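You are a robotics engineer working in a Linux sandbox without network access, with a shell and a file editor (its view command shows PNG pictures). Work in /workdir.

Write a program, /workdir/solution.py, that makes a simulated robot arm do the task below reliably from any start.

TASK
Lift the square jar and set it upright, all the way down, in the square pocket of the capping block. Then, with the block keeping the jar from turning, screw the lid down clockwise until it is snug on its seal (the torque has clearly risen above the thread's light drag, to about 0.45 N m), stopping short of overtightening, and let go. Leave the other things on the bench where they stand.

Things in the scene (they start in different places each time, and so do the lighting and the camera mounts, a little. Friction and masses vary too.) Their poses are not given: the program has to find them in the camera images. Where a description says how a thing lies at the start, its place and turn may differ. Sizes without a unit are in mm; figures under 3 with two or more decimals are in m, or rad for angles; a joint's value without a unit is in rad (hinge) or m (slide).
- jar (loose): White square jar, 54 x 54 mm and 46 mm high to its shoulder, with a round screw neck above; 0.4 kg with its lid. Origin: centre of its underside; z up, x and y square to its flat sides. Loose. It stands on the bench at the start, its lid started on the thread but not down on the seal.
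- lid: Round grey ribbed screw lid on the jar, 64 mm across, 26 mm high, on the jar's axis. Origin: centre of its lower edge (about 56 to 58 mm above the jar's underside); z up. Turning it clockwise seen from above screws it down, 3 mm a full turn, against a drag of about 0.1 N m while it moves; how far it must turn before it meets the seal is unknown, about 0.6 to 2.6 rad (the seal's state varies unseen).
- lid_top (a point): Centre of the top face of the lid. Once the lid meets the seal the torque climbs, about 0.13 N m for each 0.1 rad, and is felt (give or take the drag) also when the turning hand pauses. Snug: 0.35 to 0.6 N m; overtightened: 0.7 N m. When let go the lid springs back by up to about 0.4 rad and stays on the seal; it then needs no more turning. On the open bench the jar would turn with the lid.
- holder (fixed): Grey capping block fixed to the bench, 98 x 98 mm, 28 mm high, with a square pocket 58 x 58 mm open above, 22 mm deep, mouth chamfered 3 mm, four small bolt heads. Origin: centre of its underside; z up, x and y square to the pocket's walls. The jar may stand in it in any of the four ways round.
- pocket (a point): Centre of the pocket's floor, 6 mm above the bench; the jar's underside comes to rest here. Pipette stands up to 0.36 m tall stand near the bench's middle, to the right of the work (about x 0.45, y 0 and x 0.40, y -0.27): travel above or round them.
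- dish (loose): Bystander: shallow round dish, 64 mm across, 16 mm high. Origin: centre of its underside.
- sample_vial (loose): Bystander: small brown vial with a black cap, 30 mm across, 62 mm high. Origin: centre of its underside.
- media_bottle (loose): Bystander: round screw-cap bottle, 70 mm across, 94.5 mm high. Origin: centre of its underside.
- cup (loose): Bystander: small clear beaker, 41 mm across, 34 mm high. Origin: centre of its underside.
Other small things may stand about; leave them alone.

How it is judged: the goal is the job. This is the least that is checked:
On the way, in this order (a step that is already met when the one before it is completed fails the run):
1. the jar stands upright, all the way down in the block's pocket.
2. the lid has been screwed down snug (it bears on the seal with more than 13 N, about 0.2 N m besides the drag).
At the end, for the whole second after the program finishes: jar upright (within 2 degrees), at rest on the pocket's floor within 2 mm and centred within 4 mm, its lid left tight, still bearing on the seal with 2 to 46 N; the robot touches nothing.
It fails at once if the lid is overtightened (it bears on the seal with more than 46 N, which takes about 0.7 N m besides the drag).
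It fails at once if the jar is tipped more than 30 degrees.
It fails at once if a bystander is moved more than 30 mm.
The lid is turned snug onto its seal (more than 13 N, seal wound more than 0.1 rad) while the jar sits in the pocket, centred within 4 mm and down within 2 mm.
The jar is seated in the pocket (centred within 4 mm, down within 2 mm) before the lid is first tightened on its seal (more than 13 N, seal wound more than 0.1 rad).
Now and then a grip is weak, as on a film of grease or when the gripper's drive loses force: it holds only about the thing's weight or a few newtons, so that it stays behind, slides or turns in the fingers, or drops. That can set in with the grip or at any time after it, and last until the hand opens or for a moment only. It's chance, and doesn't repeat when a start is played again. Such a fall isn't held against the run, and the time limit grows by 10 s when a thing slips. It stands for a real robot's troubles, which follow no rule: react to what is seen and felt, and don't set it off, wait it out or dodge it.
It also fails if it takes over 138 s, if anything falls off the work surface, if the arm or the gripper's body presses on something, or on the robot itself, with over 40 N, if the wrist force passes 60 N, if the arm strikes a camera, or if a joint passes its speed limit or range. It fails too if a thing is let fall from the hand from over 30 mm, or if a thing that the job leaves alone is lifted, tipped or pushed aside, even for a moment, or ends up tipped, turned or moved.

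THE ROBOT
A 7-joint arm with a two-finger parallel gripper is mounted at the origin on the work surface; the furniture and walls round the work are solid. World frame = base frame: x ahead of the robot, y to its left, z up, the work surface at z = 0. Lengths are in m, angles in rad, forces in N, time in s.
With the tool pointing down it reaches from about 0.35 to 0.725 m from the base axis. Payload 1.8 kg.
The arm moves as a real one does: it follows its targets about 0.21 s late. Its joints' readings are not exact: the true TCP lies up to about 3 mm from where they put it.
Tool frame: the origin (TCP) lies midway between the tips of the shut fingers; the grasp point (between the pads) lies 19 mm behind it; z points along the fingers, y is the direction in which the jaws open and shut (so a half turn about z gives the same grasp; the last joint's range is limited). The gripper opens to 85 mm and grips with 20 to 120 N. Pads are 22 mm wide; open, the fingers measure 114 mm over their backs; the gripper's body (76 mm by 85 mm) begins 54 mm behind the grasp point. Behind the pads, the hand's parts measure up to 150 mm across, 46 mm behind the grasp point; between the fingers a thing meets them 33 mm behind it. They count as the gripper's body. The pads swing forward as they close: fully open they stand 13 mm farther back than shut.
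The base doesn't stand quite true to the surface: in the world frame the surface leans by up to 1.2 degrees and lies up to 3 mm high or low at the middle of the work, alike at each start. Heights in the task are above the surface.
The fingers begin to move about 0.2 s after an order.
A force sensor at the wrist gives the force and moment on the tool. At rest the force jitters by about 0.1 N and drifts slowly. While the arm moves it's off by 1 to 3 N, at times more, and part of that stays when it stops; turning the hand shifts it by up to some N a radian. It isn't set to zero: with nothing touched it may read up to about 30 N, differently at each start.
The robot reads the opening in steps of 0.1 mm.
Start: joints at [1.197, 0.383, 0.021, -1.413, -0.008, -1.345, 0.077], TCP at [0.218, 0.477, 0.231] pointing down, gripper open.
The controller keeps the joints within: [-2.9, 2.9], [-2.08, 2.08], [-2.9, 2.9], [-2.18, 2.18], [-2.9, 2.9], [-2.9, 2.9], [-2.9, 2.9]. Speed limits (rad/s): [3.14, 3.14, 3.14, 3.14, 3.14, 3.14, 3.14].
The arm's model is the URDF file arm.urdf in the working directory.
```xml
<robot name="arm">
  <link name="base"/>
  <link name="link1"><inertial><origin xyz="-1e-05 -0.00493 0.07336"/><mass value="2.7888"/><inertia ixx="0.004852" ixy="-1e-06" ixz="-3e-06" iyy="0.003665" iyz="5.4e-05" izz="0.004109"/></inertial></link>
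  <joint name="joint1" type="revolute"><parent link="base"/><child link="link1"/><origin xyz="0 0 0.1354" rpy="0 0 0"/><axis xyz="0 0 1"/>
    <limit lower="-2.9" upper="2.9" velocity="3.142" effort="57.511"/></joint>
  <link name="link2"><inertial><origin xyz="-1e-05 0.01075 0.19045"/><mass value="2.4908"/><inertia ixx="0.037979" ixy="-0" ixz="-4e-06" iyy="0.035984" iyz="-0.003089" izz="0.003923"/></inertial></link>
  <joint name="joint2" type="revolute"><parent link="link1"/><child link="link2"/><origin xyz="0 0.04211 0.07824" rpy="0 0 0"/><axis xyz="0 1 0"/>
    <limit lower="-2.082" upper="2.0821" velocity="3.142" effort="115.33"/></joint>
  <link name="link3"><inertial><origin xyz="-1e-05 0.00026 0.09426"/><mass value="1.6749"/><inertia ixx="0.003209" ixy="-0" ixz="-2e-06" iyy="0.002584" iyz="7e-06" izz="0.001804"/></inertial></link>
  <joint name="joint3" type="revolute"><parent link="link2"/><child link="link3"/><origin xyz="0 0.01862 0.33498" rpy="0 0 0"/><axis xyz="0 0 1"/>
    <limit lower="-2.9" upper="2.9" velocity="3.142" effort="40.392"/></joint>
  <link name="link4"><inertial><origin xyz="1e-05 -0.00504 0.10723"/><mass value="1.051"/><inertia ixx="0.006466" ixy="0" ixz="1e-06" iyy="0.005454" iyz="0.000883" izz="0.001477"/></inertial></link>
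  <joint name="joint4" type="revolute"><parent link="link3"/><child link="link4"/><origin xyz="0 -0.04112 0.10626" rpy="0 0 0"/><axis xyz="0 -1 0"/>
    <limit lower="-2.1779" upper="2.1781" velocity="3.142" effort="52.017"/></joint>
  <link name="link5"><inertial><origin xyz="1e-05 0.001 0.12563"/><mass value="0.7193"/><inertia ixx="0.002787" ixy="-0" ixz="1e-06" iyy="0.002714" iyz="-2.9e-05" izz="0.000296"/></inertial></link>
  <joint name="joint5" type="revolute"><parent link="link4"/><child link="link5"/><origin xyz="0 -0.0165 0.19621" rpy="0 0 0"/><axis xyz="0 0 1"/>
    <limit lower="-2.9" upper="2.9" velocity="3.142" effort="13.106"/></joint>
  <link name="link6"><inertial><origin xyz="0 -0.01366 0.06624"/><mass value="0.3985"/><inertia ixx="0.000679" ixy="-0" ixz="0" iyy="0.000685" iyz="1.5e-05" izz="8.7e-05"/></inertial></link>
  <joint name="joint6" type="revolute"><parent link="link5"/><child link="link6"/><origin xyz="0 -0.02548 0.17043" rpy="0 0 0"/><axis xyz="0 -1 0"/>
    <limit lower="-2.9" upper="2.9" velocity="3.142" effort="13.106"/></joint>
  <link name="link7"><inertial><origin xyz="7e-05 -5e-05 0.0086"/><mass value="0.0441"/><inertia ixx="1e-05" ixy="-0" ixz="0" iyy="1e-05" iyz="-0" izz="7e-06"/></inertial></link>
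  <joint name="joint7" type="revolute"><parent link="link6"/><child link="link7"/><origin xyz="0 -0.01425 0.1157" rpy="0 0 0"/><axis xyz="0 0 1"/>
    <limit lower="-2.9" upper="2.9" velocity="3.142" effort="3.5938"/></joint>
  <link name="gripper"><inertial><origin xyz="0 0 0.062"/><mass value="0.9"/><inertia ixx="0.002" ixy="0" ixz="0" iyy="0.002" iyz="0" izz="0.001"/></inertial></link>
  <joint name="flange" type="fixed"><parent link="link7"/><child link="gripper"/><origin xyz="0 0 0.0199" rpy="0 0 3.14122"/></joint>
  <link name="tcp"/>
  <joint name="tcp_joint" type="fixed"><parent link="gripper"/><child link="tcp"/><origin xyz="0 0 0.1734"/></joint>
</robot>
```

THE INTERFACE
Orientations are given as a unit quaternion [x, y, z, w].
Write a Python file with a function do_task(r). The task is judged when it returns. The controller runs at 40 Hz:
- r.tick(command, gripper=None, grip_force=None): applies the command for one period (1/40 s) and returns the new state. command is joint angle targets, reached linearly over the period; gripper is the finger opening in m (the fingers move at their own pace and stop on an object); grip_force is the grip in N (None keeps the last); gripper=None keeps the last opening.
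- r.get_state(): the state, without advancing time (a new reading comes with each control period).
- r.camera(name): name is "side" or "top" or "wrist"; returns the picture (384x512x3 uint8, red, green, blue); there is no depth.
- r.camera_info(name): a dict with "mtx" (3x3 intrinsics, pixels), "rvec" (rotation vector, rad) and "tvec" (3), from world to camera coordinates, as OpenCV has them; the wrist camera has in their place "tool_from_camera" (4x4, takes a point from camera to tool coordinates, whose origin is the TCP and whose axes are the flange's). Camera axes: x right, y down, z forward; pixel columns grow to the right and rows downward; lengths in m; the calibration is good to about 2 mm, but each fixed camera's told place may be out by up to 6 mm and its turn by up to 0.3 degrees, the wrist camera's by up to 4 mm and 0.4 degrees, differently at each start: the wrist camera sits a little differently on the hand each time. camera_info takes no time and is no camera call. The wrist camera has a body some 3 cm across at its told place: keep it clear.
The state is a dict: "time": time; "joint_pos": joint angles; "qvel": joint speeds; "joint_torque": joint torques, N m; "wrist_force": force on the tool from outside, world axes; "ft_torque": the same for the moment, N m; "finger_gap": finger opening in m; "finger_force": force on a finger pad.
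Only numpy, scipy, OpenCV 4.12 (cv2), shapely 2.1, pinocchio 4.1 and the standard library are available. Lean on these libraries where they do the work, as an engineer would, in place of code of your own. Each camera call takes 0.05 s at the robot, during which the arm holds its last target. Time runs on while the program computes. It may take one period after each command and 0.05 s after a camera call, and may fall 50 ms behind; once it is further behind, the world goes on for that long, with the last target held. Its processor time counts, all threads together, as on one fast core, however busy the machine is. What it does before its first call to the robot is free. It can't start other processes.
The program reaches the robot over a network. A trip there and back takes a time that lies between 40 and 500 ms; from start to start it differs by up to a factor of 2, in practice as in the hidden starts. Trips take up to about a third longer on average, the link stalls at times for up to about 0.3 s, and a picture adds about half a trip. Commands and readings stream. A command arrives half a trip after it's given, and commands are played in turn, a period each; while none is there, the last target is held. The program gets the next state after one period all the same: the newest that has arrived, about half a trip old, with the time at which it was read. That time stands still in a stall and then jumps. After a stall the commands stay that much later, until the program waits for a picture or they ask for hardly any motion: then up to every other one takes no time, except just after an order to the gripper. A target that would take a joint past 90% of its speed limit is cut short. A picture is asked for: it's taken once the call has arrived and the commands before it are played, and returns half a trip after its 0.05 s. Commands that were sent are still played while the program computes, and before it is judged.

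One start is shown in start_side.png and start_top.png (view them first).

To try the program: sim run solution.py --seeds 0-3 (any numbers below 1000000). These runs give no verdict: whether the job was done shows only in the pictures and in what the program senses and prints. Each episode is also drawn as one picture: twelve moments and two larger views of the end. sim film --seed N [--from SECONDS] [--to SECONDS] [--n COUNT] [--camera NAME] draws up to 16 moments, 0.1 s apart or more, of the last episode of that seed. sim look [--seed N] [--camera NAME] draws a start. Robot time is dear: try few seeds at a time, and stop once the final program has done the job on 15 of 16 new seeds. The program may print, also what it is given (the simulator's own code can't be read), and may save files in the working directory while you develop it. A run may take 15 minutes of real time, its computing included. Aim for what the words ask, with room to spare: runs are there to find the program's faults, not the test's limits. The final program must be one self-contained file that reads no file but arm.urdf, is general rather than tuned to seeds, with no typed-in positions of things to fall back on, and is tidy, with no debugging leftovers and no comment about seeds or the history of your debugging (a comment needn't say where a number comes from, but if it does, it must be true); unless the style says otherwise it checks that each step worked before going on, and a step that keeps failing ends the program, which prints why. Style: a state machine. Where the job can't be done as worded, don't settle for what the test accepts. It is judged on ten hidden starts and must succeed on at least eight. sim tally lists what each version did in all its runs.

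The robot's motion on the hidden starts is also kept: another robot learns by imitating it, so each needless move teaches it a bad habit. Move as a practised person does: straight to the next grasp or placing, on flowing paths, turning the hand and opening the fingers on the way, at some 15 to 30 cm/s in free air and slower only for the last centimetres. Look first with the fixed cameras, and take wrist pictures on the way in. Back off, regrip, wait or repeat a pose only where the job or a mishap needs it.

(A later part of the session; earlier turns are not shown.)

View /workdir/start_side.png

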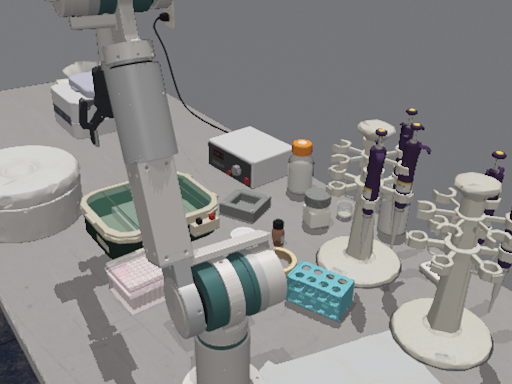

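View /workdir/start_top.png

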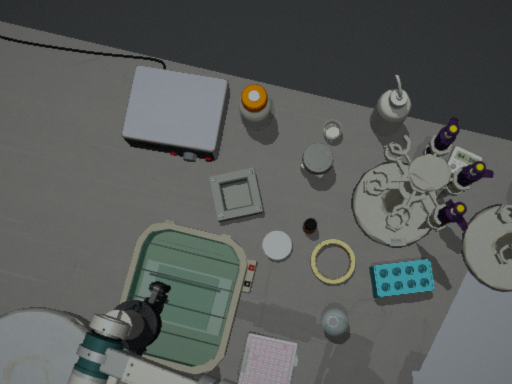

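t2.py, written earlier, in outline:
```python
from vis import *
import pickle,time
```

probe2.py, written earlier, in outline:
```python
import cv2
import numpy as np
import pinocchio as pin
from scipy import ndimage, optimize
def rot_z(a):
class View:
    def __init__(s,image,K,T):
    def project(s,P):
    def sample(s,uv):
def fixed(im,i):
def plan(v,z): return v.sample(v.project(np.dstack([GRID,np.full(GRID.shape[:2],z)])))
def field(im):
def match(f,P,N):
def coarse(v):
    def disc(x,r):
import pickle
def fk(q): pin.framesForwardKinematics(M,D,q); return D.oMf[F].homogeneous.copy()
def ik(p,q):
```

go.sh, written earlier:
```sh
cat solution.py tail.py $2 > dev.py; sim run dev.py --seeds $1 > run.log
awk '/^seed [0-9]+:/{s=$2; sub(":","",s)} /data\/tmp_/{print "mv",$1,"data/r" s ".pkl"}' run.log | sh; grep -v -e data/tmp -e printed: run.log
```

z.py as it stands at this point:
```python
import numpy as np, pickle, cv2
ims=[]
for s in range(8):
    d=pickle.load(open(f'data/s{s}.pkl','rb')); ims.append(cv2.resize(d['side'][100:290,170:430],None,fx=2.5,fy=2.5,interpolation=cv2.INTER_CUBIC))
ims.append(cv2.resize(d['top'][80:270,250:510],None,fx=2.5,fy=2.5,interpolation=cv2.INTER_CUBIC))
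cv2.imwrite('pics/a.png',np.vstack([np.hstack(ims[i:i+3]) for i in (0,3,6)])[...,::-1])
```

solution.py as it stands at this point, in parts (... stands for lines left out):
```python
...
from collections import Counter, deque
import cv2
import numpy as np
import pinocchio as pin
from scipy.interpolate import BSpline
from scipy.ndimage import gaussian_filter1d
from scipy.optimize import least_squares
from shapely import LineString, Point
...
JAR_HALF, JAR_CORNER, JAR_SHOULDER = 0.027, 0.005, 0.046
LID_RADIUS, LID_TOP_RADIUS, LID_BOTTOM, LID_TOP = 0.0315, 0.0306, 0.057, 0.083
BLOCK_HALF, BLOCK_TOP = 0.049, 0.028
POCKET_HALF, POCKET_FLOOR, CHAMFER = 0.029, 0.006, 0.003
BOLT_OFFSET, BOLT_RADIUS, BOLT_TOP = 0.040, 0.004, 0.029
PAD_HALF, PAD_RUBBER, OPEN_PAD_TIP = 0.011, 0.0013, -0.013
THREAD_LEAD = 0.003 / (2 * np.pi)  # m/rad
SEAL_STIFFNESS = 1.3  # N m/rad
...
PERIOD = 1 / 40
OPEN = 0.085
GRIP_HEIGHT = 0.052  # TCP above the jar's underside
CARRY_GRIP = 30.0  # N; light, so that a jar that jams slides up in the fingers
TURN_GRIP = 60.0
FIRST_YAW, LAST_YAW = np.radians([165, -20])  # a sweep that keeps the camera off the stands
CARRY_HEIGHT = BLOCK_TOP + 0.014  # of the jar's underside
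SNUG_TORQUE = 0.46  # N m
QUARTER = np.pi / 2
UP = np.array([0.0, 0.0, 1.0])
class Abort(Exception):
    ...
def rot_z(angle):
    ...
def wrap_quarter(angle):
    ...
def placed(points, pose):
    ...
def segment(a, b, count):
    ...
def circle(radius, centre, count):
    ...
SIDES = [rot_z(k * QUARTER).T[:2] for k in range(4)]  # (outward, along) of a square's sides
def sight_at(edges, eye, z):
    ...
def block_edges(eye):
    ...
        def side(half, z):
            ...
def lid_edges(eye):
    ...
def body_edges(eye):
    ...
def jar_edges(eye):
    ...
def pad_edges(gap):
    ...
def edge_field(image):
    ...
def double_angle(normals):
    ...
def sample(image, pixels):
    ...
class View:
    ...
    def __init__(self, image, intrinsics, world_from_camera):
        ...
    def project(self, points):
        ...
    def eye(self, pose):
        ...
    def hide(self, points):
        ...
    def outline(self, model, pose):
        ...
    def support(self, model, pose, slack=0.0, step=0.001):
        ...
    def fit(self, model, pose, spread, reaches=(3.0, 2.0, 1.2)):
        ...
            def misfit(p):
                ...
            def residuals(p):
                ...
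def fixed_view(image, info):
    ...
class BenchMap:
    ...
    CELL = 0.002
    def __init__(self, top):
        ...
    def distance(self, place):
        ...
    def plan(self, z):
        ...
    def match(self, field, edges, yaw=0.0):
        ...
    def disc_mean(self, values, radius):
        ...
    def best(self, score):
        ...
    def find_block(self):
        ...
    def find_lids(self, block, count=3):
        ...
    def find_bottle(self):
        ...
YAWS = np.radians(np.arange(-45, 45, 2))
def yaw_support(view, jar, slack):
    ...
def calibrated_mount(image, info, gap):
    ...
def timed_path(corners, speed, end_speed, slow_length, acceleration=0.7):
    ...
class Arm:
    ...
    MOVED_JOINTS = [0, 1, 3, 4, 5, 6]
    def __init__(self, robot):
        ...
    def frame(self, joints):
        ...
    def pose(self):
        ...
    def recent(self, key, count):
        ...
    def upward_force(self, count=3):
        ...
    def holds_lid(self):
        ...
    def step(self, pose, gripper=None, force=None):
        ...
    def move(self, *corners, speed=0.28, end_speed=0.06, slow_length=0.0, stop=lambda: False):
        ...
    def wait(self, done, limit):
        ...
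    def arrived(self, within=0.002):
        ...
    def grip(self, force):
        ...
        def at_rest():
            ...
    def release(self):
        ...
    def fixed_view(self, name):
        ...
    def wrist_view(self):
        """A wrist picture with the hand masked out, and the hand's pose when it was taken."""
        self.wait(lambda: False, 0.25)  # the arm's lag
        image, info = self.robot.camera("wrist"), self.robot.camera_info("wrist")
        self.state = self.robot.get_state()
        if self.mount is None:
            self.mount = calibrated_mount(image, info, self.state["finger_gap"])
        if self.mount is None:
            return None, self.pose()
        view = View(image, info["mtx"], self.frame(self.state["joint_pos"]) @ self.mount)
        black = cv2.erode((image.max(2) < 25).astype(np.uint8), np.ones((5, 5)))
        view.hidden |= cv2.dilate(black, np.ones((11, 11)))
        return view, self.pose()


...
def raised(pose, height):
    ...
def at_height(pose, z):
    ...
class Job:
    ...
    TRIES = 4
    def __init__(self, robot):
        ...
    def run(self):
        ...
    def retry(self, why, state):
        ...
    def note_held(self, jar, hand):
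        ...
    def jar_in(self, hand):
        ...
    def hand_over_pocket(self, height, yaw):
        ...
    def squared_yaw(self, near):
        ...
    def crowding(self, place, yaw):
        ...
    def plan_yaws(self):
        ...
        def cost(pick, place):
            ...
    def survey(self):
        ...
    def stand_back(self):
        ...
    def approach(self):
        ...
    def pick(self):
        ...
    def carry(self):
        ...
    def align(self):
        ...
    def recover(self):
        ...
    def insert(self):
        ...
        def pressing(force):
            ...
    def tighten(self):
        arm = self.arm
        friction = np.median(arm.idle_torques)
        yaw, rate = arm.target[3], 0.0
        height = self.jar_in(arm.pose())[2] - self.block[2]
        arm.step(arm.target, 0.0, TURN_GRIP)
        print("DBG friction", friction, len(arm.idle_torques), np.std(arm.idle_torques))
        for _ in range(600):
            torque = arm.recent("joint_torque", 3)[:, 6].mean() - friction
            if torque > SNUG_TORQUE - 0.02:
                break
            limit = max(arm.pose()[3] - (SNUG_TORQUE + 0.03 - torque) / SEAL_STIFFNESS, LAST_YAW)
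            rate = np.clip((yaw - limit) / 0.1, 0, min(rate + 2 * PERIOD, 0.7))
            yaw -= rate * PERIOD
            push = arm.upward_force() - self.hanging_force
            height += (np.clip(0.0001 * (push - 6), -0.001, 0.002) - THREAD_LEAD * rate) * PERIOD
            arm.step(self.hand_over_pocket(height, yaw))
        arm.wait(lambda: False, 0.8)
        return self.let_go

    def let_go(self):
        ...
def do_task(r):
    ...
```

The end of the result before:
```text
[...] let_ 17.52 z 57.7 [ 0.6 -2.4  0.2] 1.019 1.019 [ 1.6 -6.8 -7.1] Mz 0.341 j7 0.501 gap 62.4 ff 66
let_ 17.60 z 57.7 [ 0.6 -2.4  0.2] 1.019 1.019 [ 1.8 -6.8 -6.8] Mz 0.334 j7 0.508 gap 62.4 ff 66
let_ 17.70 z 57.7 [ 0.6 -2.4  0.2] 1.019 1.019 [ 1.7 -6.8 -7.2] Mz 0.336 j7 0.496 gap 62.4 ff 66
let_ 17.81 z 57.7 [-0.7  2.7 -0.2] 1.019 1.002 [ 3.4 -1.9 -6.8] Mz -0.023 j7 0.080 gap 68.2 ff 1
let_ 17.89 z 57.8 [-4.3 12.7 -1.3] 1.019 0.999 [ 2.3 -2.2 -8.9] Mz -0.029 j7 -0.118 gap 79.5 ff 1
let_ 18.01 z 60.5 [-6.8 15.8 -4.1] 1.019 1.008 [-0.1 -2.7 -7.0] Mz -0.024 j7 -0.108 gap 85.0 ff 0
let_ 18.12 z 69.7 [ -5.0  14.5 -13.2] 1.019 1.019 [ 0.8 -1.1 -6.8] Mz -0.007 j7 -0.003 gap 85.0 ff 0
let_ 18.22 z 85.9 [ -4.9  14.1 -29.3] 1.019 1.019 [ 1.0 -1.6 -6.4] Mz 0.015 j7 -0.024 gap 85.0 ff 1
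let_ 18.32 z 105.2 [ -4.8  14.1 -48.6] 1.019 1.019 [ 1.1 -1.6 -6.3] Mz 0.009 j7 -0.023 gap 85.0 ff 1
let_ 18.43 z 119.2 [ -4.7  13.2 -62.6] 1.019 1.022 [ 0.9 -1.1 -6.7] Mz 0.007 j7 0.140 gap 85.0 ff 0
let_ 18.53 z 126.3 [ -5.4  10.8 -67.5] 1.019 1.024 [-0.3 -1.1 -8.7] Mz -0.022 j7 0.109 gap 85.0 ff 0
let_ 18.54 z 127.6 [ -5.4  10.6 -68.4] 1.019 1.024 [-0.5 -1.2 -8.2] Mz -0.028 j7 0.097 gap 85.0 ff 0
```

```bash
cd /workdir; cat > lj.py <<'E'
import sys,pickle,numpy as np,probe2
np.set_printoptions(precision=2,suppress=True,linewidth=220,floatmode='fixed')
log,pics,ev=pickle.load(open(f'data/r{sys.argv[1]}.pkl','rb')); q=pics[0][3]['joint_pos'].copy()
for i,(n,x,g,s) in enumerate(log):
    q=probe2.ik(x,q)
    if n not in sys.argv[3:] or (i%int(sys.argv[2]) and not (n=='let_go' and i%2==0)): continue
    print(n[:4],'%.2f'%s['time'],((s['joint_pos']-q)*1e3).round(1),s['joint_torque'],s['wrist_force'],s['ft_torque'],'%.1f'%(s['finger_gap']*1e3))
E
python3 lj.py 2 12 insert tighten let_go
```

View /workdir/pics/film_13_2.png

```text
inse 7.87 [ 2.80  0.50  1.20  0.80  4.00 -0.80 -0.20] [ -1.25 -26.68  -1.64   5.62  -0.86   0.46  -0.10] [ -2.76   1.93 -10.38] [-0.02  0.13  0.02] 63.0
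inse 8.22 [ 0.00  1.70  1.20  7.40  1.90 -5.60 44.00] [ -1.80 -26.52  -2.49   5.52  -1.07   0.41  -0.09] [ -1.79   1.49 -10.29] [-0.06  0.07  0.03] 63.0
inse 8.51 [ -2.90  -7.80   0.10  24.90   0.70 -32.90  89.20] [ -1.49 -26.91  -2.22   5.07  -0.93   0.55  -0.10] [ -1.63   1.17 -10.62] [-0.09  0.06  0.02] 63.0
inse 8.80 [ -3.00 -28.60   0.10  31.00   1.10 -59.40  34.70] [  1.17 -25.21  -2.29   5.42  -0.92   0.47  -0.10] [-1.26  0.96 -9.90] [-0.10  0.04  0.03] 63.0
inse 9.12 [ -1.10 -28.20   0.10  19.60   1.30 -44.30   1.00] [  1.15 -15.83  -2.36   5.37  -0.98   0.48  -0.10] [-1.64  1.37 -9.66] [-0.10  0.05  0.03] 63.0
inse 9.41 [ -0.20  -9.60   0.10   6.70  -0.30 -15.60   0.30] [  1.23 -16.33  -2.47   5.16  -0.92   0.40  -0.10] [ -1.69   1.80 -10.06] [-0.11 -0.00  0.02] 63.0
inse 9.62 [ 0.00 -4.60 -0.10  3.30  0.00 -7.10  1.80] [  1.18 -16.34  -2.30   5.09  -0.87   0.41  -0.10] [ -1.85   1.31 -10.38] [-0.10  0.01  0.03] 63.0
inse 10.02 [ 0.00 -3.10 -0.20  2.20 -0.20 -4.90  2.00] [  1.19 -16.18  -2.09   4.99  -0.68   0.40  -0.10] [ -1.70   1.34 -10.32] [-0.11 -0.00  0.03] 63.0
inse 10.33 [ 0.00 -3.00 -0.30  2.10 -0.20 -4.70  2.00] [  1.18 -16.21  -1.89   4.98  -0.53   0.40  -0.10] [ -1.48   1.33 -10.43] [-0.12 -0.00  0.02] 63.0
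inse 10.62 [-0.00 -3.90 -0.30  3.00 -1.30 -6.00  1.00] [  1.17 -14.50  -1.69   4.07  -0.18   0.45  -0.11] [-1.53  1.16 -6.47] [-0.05  0.06  0.03] 63.0
tigh 10.93 [ -0.10   0.20  -0.50  -0.30  -1.70   1.80 -24.90] [  1.18 -10.87  -1.49   2.97  -0.03   1.23  -0.10] [-4.17  0.61  1.88] [-0.11  0.48  0.02] 63.0
tigh 11.17 [  -0.60   -0.20   -0.50   -1.40   -2.50    4.00 -200.60] [ 0.82 -8.97 -1.49  2.51 -0.06  1.46 -0.10] [-5.03  1.16  7.81] [-0.09  0.68  0.03] 62.5
tigh 11.52 [  -0.70   -0.30   -0.40   -2.50   -5.00    4.10 -311.70] [  0.96 -15.85  -1.48   4.87   0.01  -0.30   0.22] [-1.85  1.30  4.08] [0.06 0.17 0.15] 62.5
tigh 11.82 [  -0.50    0.10   -0.50   -3.10   -7.50    5.50 -170.00] [  1.23 -15.40  -1.50   5.90   0.01  -0.44   0.26] [-0.71  0.53  3.06] [-0.03  0.05  0.17] 62.5
tigh 12.12 [  -0.80   -0.40   -0.60   -4.50   -7.90    7.20 -221.10] [  1.37 -15.63  -1.49   6.59   0.03  -0.44   0.23] [-0.33  0.73  0.85] [-0.09  0.06  0.13] 62.5
tigh 12.40 [  -1.10   -0.50   -0.60   -5.20   -8.60    8.10 -235.60] [  1.39 -15.18  -1.50   6.98   0.02  -0.44   0.23] [-0.27  0.72  0.17] [-0.16  0.04  0.14] 62.5
tigh 12.72 [  -2.80   -0.90   -0.50   -5.90   -6.90    9.40 -202.90] [  1.52 -14.46  -1.46   7.38   0.22  -0.73   0.25] [ 1.68  0.20 -2.17] [-0.07 -0.07  0.14] 62.4
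tigh 12.95 [  -4.20   -1.20   -0.30   -5.20   -3.10    7.40 -245.50] [  1.37 -14.06  -1.37   7.92   0.17  -1.05   0.23] [ 2.02  0.45 -6.24] [-0.01 -0.27  0.14] 62.4
tigh 13.32 [  -3.70   -1.20   -0.30   -5.00   -3.70    6.80 -213.60] [  1.28 -14.36  -1.37   8.00   0.17  -1.03   0.26] [ 2.08  1.03 -6.66] [-0.03 -0.26  0.14] 62.4
tigh 13.57 [  -3.60   -1.50   -0.40   -5.30   -3.70    6.70 -252.40] [  1.30 -14.31  -1.37   8.00   0.16  -1.01   0.25] [ 1.63  0.31 -6.79] [-0.04 -0.24  0.14] 62.4
tigh 13.90 [  -3.50   -1.30   -0.30   -4.80   -3.70    6.30 -201.10] [  1.28 -14.19  -1.37   7.98   0.15  -0.93   0.25] [ 2.22  0.40 -5.55] [-0.04 -0.19  0.14] 62.4
tigh 14.20 [  -3.30   -1.40   -0.40   -4.60   -3.60    5.20 -242.90] [  1.38 -14.50  -1.30   8.05   0.24  -1.06   0.25] [ 2.23 -0.44 -6.66] [-0.04 -0.29  0.12] 62.4
tigh 14.53 [  -1.90   -0.90   -0.50   -3.40   -5.60    3.20 -203.70] [  1.68 -14.84  -1.21   8.34   0.32  -1.04   0.27] [ 1.54 -0.98 -8.03] [-0.11 -0.32  0.14] 62.4
tigh 14.82 [  -1.50   -1.10   -0.50   -3.50   -6.00    2.90 -222.90] [  1.52 -14.74  -1.22   8.33   0.31  -0.97   0.25] [ 1.79 -1.48 -7.30] [-0.12 -0.28  0.11] 62.4
tigh 15.03 [  -1.20   -1.20   -0.50   -3.50   -6.30    2.70 -245.00] [  1.37 -14.64  -1.21   8.32   0.29  -0.93   0.25] [ 1.64 -1.92 -6.63] [-0.12 -0.24  0.13] 62.4
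tigh 15.37 [  -0.70   -1.10   -0.50   -3.20   -7.00    2.40 -218.90] [  1.00 -14.49  -1.22   8.32   0.28  -0.83   0.26] [ 1.67 -1.12 -5.87] [-0.10 -0.19  0.12] 62.4
tigh 15.72 [  -0.50   -0.70   -0.60   -2.30   -7.40    1.00 -182.90] [  1.52 -14.83  -0.98   8.64   0.40  -0.78   0.36] [ 2.11 -2.56 -6.93] [-0.12 -0.18  0.21] 62.4
tigh 15.98 [ -0.40  -0.40  -0.60  -1.60  -8.40   0.20 -88.00] [  1.16 -14.68  -0.99   8.69   0.42  -0.65   0.48] [ 1.59 -3.16 -6.40] [-0.12 -0.11  0.31] 62.4
tigh 16.32 [ -0.50  -0.20  -1.10  -0.90  -6.90  -0.40 -44.60] [  1.59 -14.83  -0.53   9.04   0.86  -0.47   0.53] [ 1.90 -4.35 -6.66] [-0.36 -0.15  0.37] 62.4
tigh 16.61 [ -0.50  -0.10  -3.20  -0.30  -2.70  -0.40 -25.80] [  2.08 -15.13   1.02   9.07   0.93  -0.35   0.56] [ 1.53 -4.00 -7.68] [-0.38 -0.21  0.40] 62.4
tigh 16.79 [-0.50  0.00 -3.80 -0.10 -1.50 -0.30 -9.50] [  2.37 -15.21   1.00   9.07   0.93  -0.25   0.58] [ 1.74 -4.81 -8.01] [-0.37 -0.24  0.40] 62.4
tigh 17.19 [-0.60 -0.00 -2.70 -0.10 -3.10 -0.70  0.10] [  3.05 -15.35   1.64   9.11   1.16   0.01   0.54] [ 1.23 -5.85 -7.33] [-0.58 -0.18  0.37] 62.4
let_ 17.32 [-0.70  0.00 -2.10 -0.10 -4.00 -0.90  0.30] [  3.35 -15.36   2.03   9.14   1.32   0.17   0.50] [ 1.51 -6.08 -7.24] [-0.68 -0.23  0.34] 62.4
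let_ 17.36 [-0.80 -0.00 -2.00 -0.10 -4.10 -0.90  0.40] [  3.44 -15.36   2.11   9.15   1.35   0.22   0.51] [ 1.30 -6.24 -6.78] [-0.71 -0.25  0.34] 62.4
let_ 17.41 [-0.80 -0.00 -1.80 -0.10 -4.30 -1.00  0.40] [  3.56 -15.36   2.23   9.16   1.41   0.30   0.51] [ 1.41 -6.19 -7.11] [-0.74 -0.25  0.34] 62.4
let_ 17.46 [-0.80 -0.00 -1.70 -0.00 -4.40 -1.00  0.40] [  3.71 -15.36   2.34   9.17   1.46   0.37   0.49] [ 1.71 -6.72 -7.07] [-0.77 -0.27  0.34] 62.4
let_ 17.52 [-0.90 -0.10 -1.60 -0.00 -4.50 -1.10  0.40] [  3.70 -15.35   2.39   9.16   1.49   0.38   0.50] [ 1.57 -6.77 -7.13] [-0.79 -0.29  0.34] 62.4
let_ 17.57 [-0.80 -0.10 -1.60 -0.10 -4.50 -1.10  0.40] [  3.69 -15.36   2.39   9.17   1.50   0.37   0.51] [ 1.72 -6.65 -6.95] [-0.79 -0.28  0.32] 62.4
let_ 17.60 [-0.80 -0.00 -1.60 -0.00 -4.50 -1.10  0.40] [  3.70 -15.35   2.39   9.16   1.49   0.39   0.51] [ 1.78 -6.82 -6.80] [-0.80 -0.27  0.33] 62.4
let_ 17.65 [-0.80 -0.00 -1.60 -0.10 -4.50 -1.10  0.40] [  3.71 -15.36   2.40   9.16   1.49   0.39   0.51] [ 1.91 -6.91 -6.84] [-0.79 -0.27  0.33] 62.4
let_ 17.70 [-0.80 -0.10 -1.60 -0.00 -4.50 -1.10  0.40] [  3.70 -15.36   2.40   9.17   1.48   0.37   0.50] [ 1.69 -6.79 -7.21] [-0.79 -0.28  0.34] 62.4
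let_ 17.76 [-0.90 -0.00 -1.60 -0.00 -4.50 -1.10  0.40] [  3.70 -15.36   2.40   9.17   1.49   0.38   0.50] [ 2.12 -6.55 -6.70] [-0.79 -0.28  0.34] 62.4
let_ 17.81 [-1.10  0.00 -1.00  1.00 15.60  1.50  5.30] [  3.73 -15.50   1.56   7.74   0.29  -0.25   0.08] [ 3.44 -1.94 -6.75] [ 0.07 -0.40 -0.02] 68.2
let_ 17.84 [ 0.30 -0.30  3.20  1.20 23.40  0.80  4.70] [  1.60 -15.50   0.89   8.35   0.29  -0.08  -0.01] [ 1.01 -2.59 -5.06] [-0.07 -0.15 -0.01] 72.8
let_ 17.89 [ 2.80  0.90 10.60  1.10 25.20  1.40 16.00] [  1.23 -17.34   0.67   8.34   0.27  -0.08  -0.12] [ 2.26 -2.25 -8.88] [-0.10 -0.21 -0.03] 79.5
let_ 17.94 [ 6.50  1.30 11.70  0.30 29.50 -2.10 13.50] [  1.23 -15.93   0.00   8.34   0.06  -0.09  -0.12] [-0.49 -2.49 -6.90] [-0.08  0.02 -0.04] 84.6
let_ 18.01 [ 7.00  4.30 12.10 -1.70 28.70  4.00 10.20] [  1.37 -15.94   0.20   8.33   0.09  -0.09  -0.11] [-0.14 -2.75 -7.02] [-0.04  0.02 -0.02] 85.0
let_ 18.06 [ 5.30  9.20 12.10 -5.20 28.80 16.40  7.40] [  1.37 -15.96   0.21   8.34   0.09  -0.09  -0.09] [ 1.61 -1.58 -7.42] [ 0.07 -0.14 -0.02] 85.0
let_ 18.12 [  2.70  16.40  12.20 -10.70  29.20  29.10  -4.60] [  1.38 -15.96   0.20   8.34   0.09  -0.08  -0.00] [ 0.81 -1.08 -6.75] [ 0.08 -0.08 -0.01] 85.0
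let_ 18.18 [  2.70  25.90  11.90 -18.50  25.30  45.80  -4.20] [  1.44 -15.97   0.20   8.34   0.06  -0.08  -0.02] [ 1.20 -3.40 -7.23] [-0.07 -0.04 -0.01] 85.0
let_ 18.22 [  2.60  36.90  12.00 -28.30  26.90  67.00  -3.90] [  1.44 -15.96   0.21   8.34   0.06  -0.07  -0.02] [ 0.97 -1.60 -6.39] [ 0.03 -0.15  0.02] 85.0
let_ 18.27 [  3.00  49.10  12.10 -39.70  25.30  90.50  -3.40] [  1.44 -16.02   0.21   8.35   0.06  -0.09  -0.02] [ 0.68 -1.82 -6.59] [-0.01 -0.15  0.00] 85.0
let_ 18.32 [  2.70  60.10  12.00 -51.10  25.70 113.00  -3.00] [  1.44 -16.34   0.20   8.44   0.06  -0.17  -0.02] [ 1.14 -1.60 -6.34] [ 0.06 -0.12  0.01] 85.0
let_ 18.38 [  2.80  69.00  12.20 -61.20  24.60 131.90  -2.60] [  1.11 -17.43  -0.84   8.55  -0.60  -0.44   0.09] [ 1.04 -1.47 -6.80] [ 0.04 -0.11  0.01] 85.0
let_ 18.43 [  3.20  75.80  12.20 -69.20  20.30 145.60  -1.60] [  0.57 -21.53  -2.21   9.06  -0.68  -0.71   0.14] [ 0.89 -1.14 -6.73] [ 0.09 -0.08  0.01] 85.0
let_ 18.48 [  4.20  80.30  10.90 -74.20  16.30 151.80  -0.40] [ -0.03 -25.85  -1.98   9.34  -0.74  -0.42   0.10] [-0.00 -1.56 -7.05] [ 0.04  0.06 -0.02] 85.0
let_ 18.53 [  5.20  81.20   9.30 -76.10  14.10 151.90   0.20] [ -0.78 -27.45  -2.23   9.92  -0.83  -0.40   0.11] [-0.29 -1.14 -8.67] [ 0.06  0.09 -0.02] 85.0
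let_ 18.54 [  5.40  81.80   9.10 -77.20  13.50 153.20   0.30] [ -0.91 -27.36  -2.21   9.94  -0.83  -0.40   0.10] [-0.46 -1.18 -8.22] [ 0.06  0.09 -0.03] 85.0
let_ 18.54 [  5.40  82.10   9.10 -77.50  13.50 153.80   0.30] [ -0.91 -27.36  -2.21   9.94  -0.83  -0.40   0.10] [-0.46 -1.18 -8.22] [ 0.06  0.09 -0.03] 85.0
```

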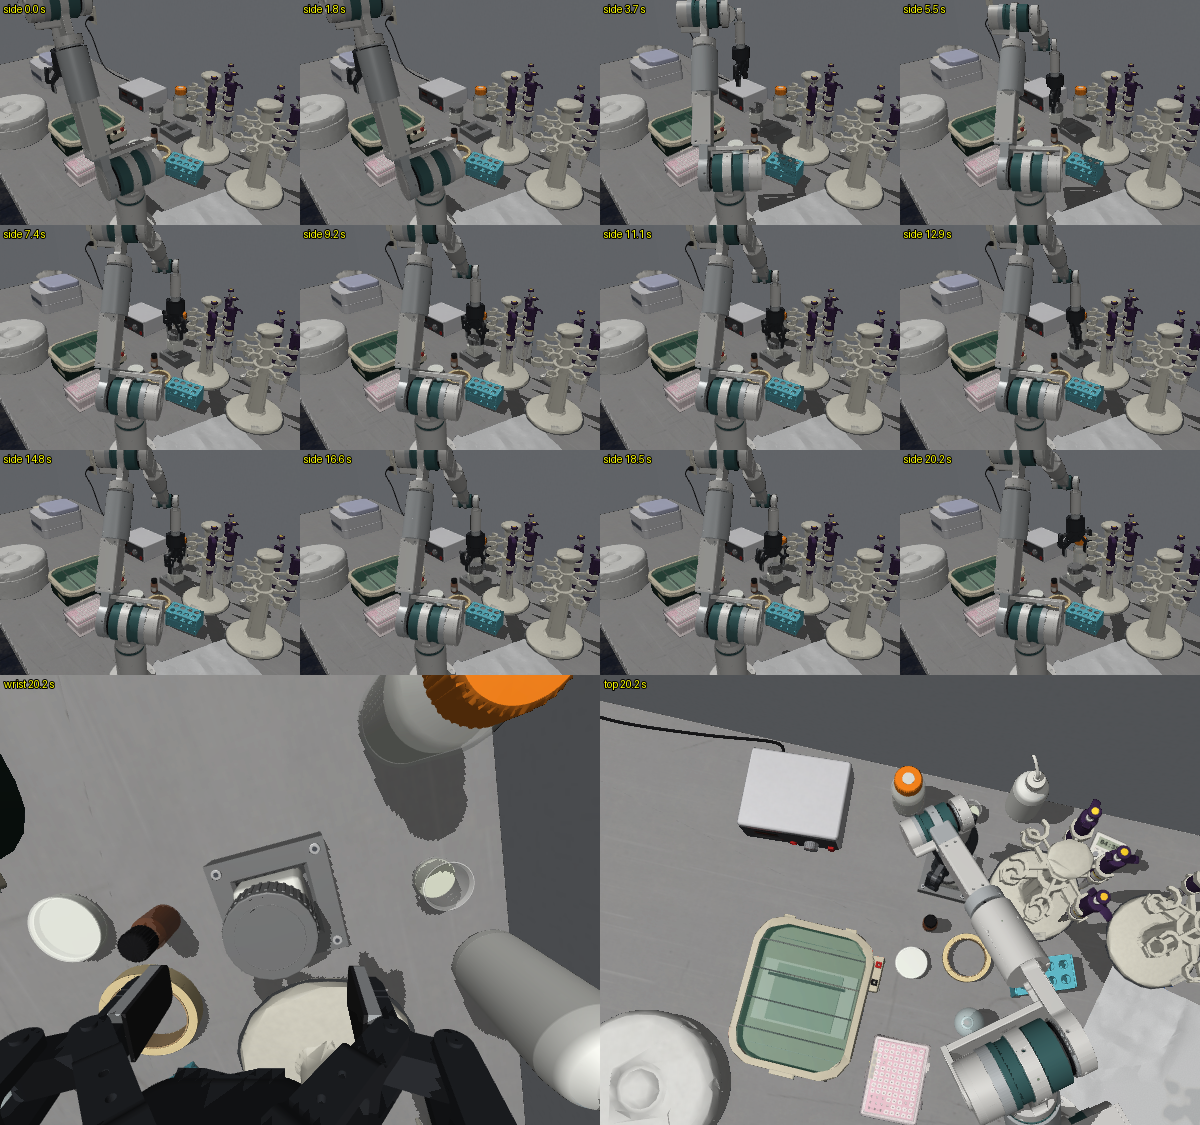

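```bash
cd /workdir; python3 - <<'E'
s=open('solution.py').read()
s=s.replace("self.wait(lambda: False, 0.25)","self.wait(lambda: False, 0.45)")
s=s.replace("""            arm.step(self.hand_over_pocket(height, yaw))
        arm.wait(lambda: False, 0.8)""","""            self.block[:2] += 1.5 * PERIOD * (self.jar_in(arm.pose()) - self.block)[:2]
            arm.step(self.hand_over_pocket(height, yaw))
        print("DBG axis", self.block * U)""")
s=s.replace("(SNUG_TORQUE + 0.03 - torque)","(SNUG_TORQUE + 0.07 - max(torque, 0.15))").replace("/ 0.1, 0, min(rate + 2 * PERIOD, 0.7)","/ 0.15, 0, min(rate + 1.5 * PERIOD, 0.6)")
open('solution.py','w').write(s)
E
cat > ov.py <<'E'
import sys,pickle
from solution import *
from t2 import draw,U
import probe2
np.set_printoptions(precision=1)
cols=[]
for s in sys.argv[1:]:
    log,pics,ev=pickle.load(open(f'data/r{s}.pkl','rb')); col=[]
    for nm in ('approach','align'):
        e=[e for e in ev if e['name']==nm][-1]; _,im,i,st,_=pics[e['npic']-1]; T=probe2.fk(st['joint_pos']); v=View(im,i['mtx'],T@e['mount'])
        hand=np.r_[T[:3,3],np.arctan2(T[1,0],T[0,0])]
        if nm=='approach': col+=[draw(v,jar_edges,e['jar'])]
        else:
            j=np.r_[placed(e['held'][:3],hand),hand[3]+e['held'][3]]
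            col+=[draw(v,lambda e:jar_edges(e)[::3],j,115,.055),draw(v,block_edges,e['block'],90,.028)]
    cols.append(np.vstack(col))
cv2.imwrite('pics/a.png',np.hstack(cols)[...,::-1])
E
cat > sm.py <<'E'
import sys,pickle,numpy as np,probe2
for sd in sys.argv[1:]:
    log,pics,ev=pickle.load(open(f'data/r{sd}.pkl','rb')); N=np.array([l[0] for l in log]); G=lambda k:np.array([l[3][k] for l in log])
    if 'tighten' not in N: print(sd,'no tighten'); continue
    e=np.where(N=='tighten')[0][-1]; o=e+np.argmax(G('finger_gap')[e:]>.066); sm=lambda x:np.convolve(x,np.ones(5)/5,'same')
    mz=sm(G('ft_torque')[:,2]); j=sm(G('joint_torque')[:,6]); z=np.median(mz[o+3:o+14]); k=e-40+mz[e-40:o].argmax()
    P=np.array([probe2.fk(q)[:3,3] for q in G('joint_pos')[o-3:o+14]]); t=np.where(N=='tighten')[0]
    print(sd,'peak Mz %.3f  at release %.3f  j7 %.3f  drag j7 %.3f  jump %.1f mm  turned %.2f  minff %.0f'%(mz[k]-z,mz[o-6]-z,j[k],np.median(j[t[30:60]]),1e3*np.linalg.norm((P-P[0])[:,:2],axis=1).max(),log[t[0]][1][3]-log[e][1][3],G('finger_force')[t].min()))
E
bash go.sh 3-7; python3 ov.py 3 4 5 6 7; python3 sm.py 2 3 4 5 6 7
```

View /workdir/pics/a.png

```text
seed 3: ran (20.87 s, 0.41 s of it while the program computed)
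  peaks (forces smoothed over 0.04 s; joint_speed as a share of its limit): {'wrist_N': 12.14, 'joint_speed': 0.35}
    DBG align [-0.8 -0.1 -2.5 -0.9] 0.8252427184466019 [ 0.3  0.3 -0.3 -0.4] 0.9040404040404041 [500.1 300.3  -0.5   3.1]
    DBG seat 11.1583 [ 0.7 -0.2 -1.   0. ] [ 0.   0.  -4.6  0. ] [  1.3   0.3 -55.3 -72.5]
    DBG friction 0.10675793951820234 84 0.005537306689129823
    DBG axis [500.4 300.4  -0.5   3.1]
    survey@0.0 approach@0.0 pick@4.1 carry@6.1 align@7.5 insert@8.5 tighten@11.2 let_go@17.7
seed 4: ran (22.3 s, 0.39 s of it while the program computed)
  peaks (forces smoothed over 0.04 s; joint_speed as a share of its limit): {'wrist_N': 46.83, 'joint_speed': 0.46}
    DBG align [-3.7  0.6 -2.2 -1.2] 0.8695652173913043 [-1.6  3.  -2.2  0.2] 0.9333333333333333 [488.8 153.   -1.9 -16.8]
    DBG seat 10.85 [ 1.1 -2.9 20.7  0.1] [0.  0.  1.2 0. ] [   3.7    0.3  -55.  -183.1]
    11.4 s: the jar caught on the pocket's mouth
    DBG align [-0.1 -0.   0.2  3.6] 0.822429906542056 [ 6.9 -4.8  2.3  0.2] 0.5161290322580645 [495.7 148.3   0.4 -16.7]
    DBG seat 14.2333 [ 3.  -4.2 18.8  0.5] [0. 0. 1. 0.] [   3.8    0.4  -54.8 -179.5]
    14.8 s: the jar caught on the pocket's mouth
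    DBG align [ 0.6 -0.  -0.4  2.1] 0.8288288288288288 [-6.9  4.8 -2.2 -0.2] 0.8564102564102564 [488.8 153.1  -1.8 -16.9]
    DBG seat 17.0333 [ 1.1  2.5 31.   0.8] [0.  0.  5.2 0. ] [   3.2    0.2  -55.2 -177.4]
    17.6 s: the jar caught on the pocket's mouth
    DBG align [-0.3 -0.1  0.4 -2. ] 0.8288288288288288 [-0.1 -0.1  0.2 -0. ] 0.8904109589041096 [488.7 153.   -1.6 -16.9]
    DBG seat 19.8917 [-2.2  2.8 29.9 -1.1] [0.  0.  2.5 0. ] [   3.4    0.4  -54.9 -179.4]
    20.5 s: the jar caught on the pocket's mouth
    Stopped: the jar caught on the pocket's mouth, 4 times
    survey@0.0 approach@0.0 pick@4.7 carry@6.9 align@8.2 insert@9.5 align@11.4 insert@12.7 align@14.8 insert@16.0 align@17.6
seed 5: ran (20.32 s, 0.42 s of it while the program computed)
  peaks (forces smoothed over 0.04 s; joint_speed as a share of its limit): {'wrist_N': 12.7, 'joint_speed': 0.35}
    DBG align [-1.   0.4 -1.4 -2.1] 0.9052631578947369 [-1.4 -0.6  2.   0.2] 0.8363636363636363 [455.1 335.5   0.   -8.9]
    DBG seat 11.85 [ 0.7 -0.1 -1.1  0. ] [ 0.   0.  -4.6  0. ] [  1.   -0.1 -54.2 -86.2]
    DBG friction 0.10537143556474443 112 0.00529501236842809
    DBG axis [455.7 335.4   0.   -8.9]
    survey@0.0 approach@0.0 pick@4.5 carry@6.5 align@8.1 insert@9.1 tighten@11.8 let_go@17.2
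seed 6: ran (23.72 s, 0.4 s of it while the program computed)
  peaks (forces smoothed over 0.04 s; joint_speed as a share of its limit): {'wrist_N': 50.61, 'joint_speed': 0.47}
    DBG align [ 1.9 -0.6 -0.7 -0.2] 0.8105263157894737 [ 1.3 -3.3 -1.  -0.5] 0.9074074074074074 [478.9 193.7  -1.2  -5.4]
    DBG seat 9.7 [ 1.1  0.3 20.7 -0.6] [0.  0.  1.9 0. ] [  -1.7    0.   -53.6 -170.1]
    10.3 s: the jar caught on the pocket's mouth
    DBG align [-0.3  0.1  0.5 -0.2] 0.8041237113402062 [-0.5  2.6  0.5  0.1] 0.9375 [478.4 196.4  -0.7  -5.3]
    DBG seat 14.0667 [ 0.8 -0.3 -0.6  0.2] [ 0.   0.  -4.8  0. ] [  -1.4   -0.   -53.1 -170.2]
    DBG friction 0.10786898621226869 63 0.005159653253540348
    DBG axis [478.3 196.2  -0.7  -5.3]
    survey@0.0 approach@0.0 pick@3.9 carry@6.0 align@7.5 insert@8.5 align@10.3 insert@11.3 tighten@14.1 let_go@20.4
seed 7: ran (23.1 s, 0.43 s of it while the program computed)
  peaks (forces smoothed over 0.04 s; joint_speed as a share of its limit): {'wrist_N': 16.36, 'joint_speed': 0.36}
    DBG align [ 0.  -0.3 -2.1 -2.2] 0.8333333333333334 [ 0.7  1.  -0.2 -0.1] 0.8430232558139535 [467.  341.4  -0.5 -10.8]
    DBG seat 12.4667 [ 0.6 -0.1 -1.   0.1] [ 0.  0. -6.  0.] [  0.5   0.3 -54.9 -87.9]
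    DBG friction 0.10725139432963218 55 0.00478415320948343
    DBG axis [467.1 341.2  -0.5 -10.8]
    survey@0.0 approach@0.0 pick@4.7 carry@6.8 align@8.3 insert@9.5 tighten@12.5 let_go@19.6
seed 3 drawn, picture: /workdir/pics/film_18_3.png
seed 4 drawn, picture: /workdir/pics/film_18_4.png
seed 5 drawn, picture: /workdir/pics/film_18_5.png
seed 6 drawn, picture: /workdir/pics/film_18_6.png
seed 7 drawn, picture: /workdir/pics/film_18_7.png
5 run
2 peak Mz 0.431  at release 0.356  j7 0.590  drag j7 0.249  jump 19.8 mm  turned 1.96  minff 36
3 peak Mz 0.450  at release 0.448  j7 0.607  drag j7 0.248  jump 4.4 mm  turned 2.15  minff 35
4 no tighten
5 peak Mz 0.446  at release 0.444  j7 0.601  drag j7 0.249  jump 2.4 mm  turned 1.86  minff 35
6 peak Mz 0.441  at release 0.438  j7 0.597  drag j7 0.236  jump 4.6 mm  turned 1.73  minff 36
7 peak Mz 0.447  at release 0.440  j7 0.602  drag j7 0.245  jump 5.6 mm  turned 1.79  minff 36
```

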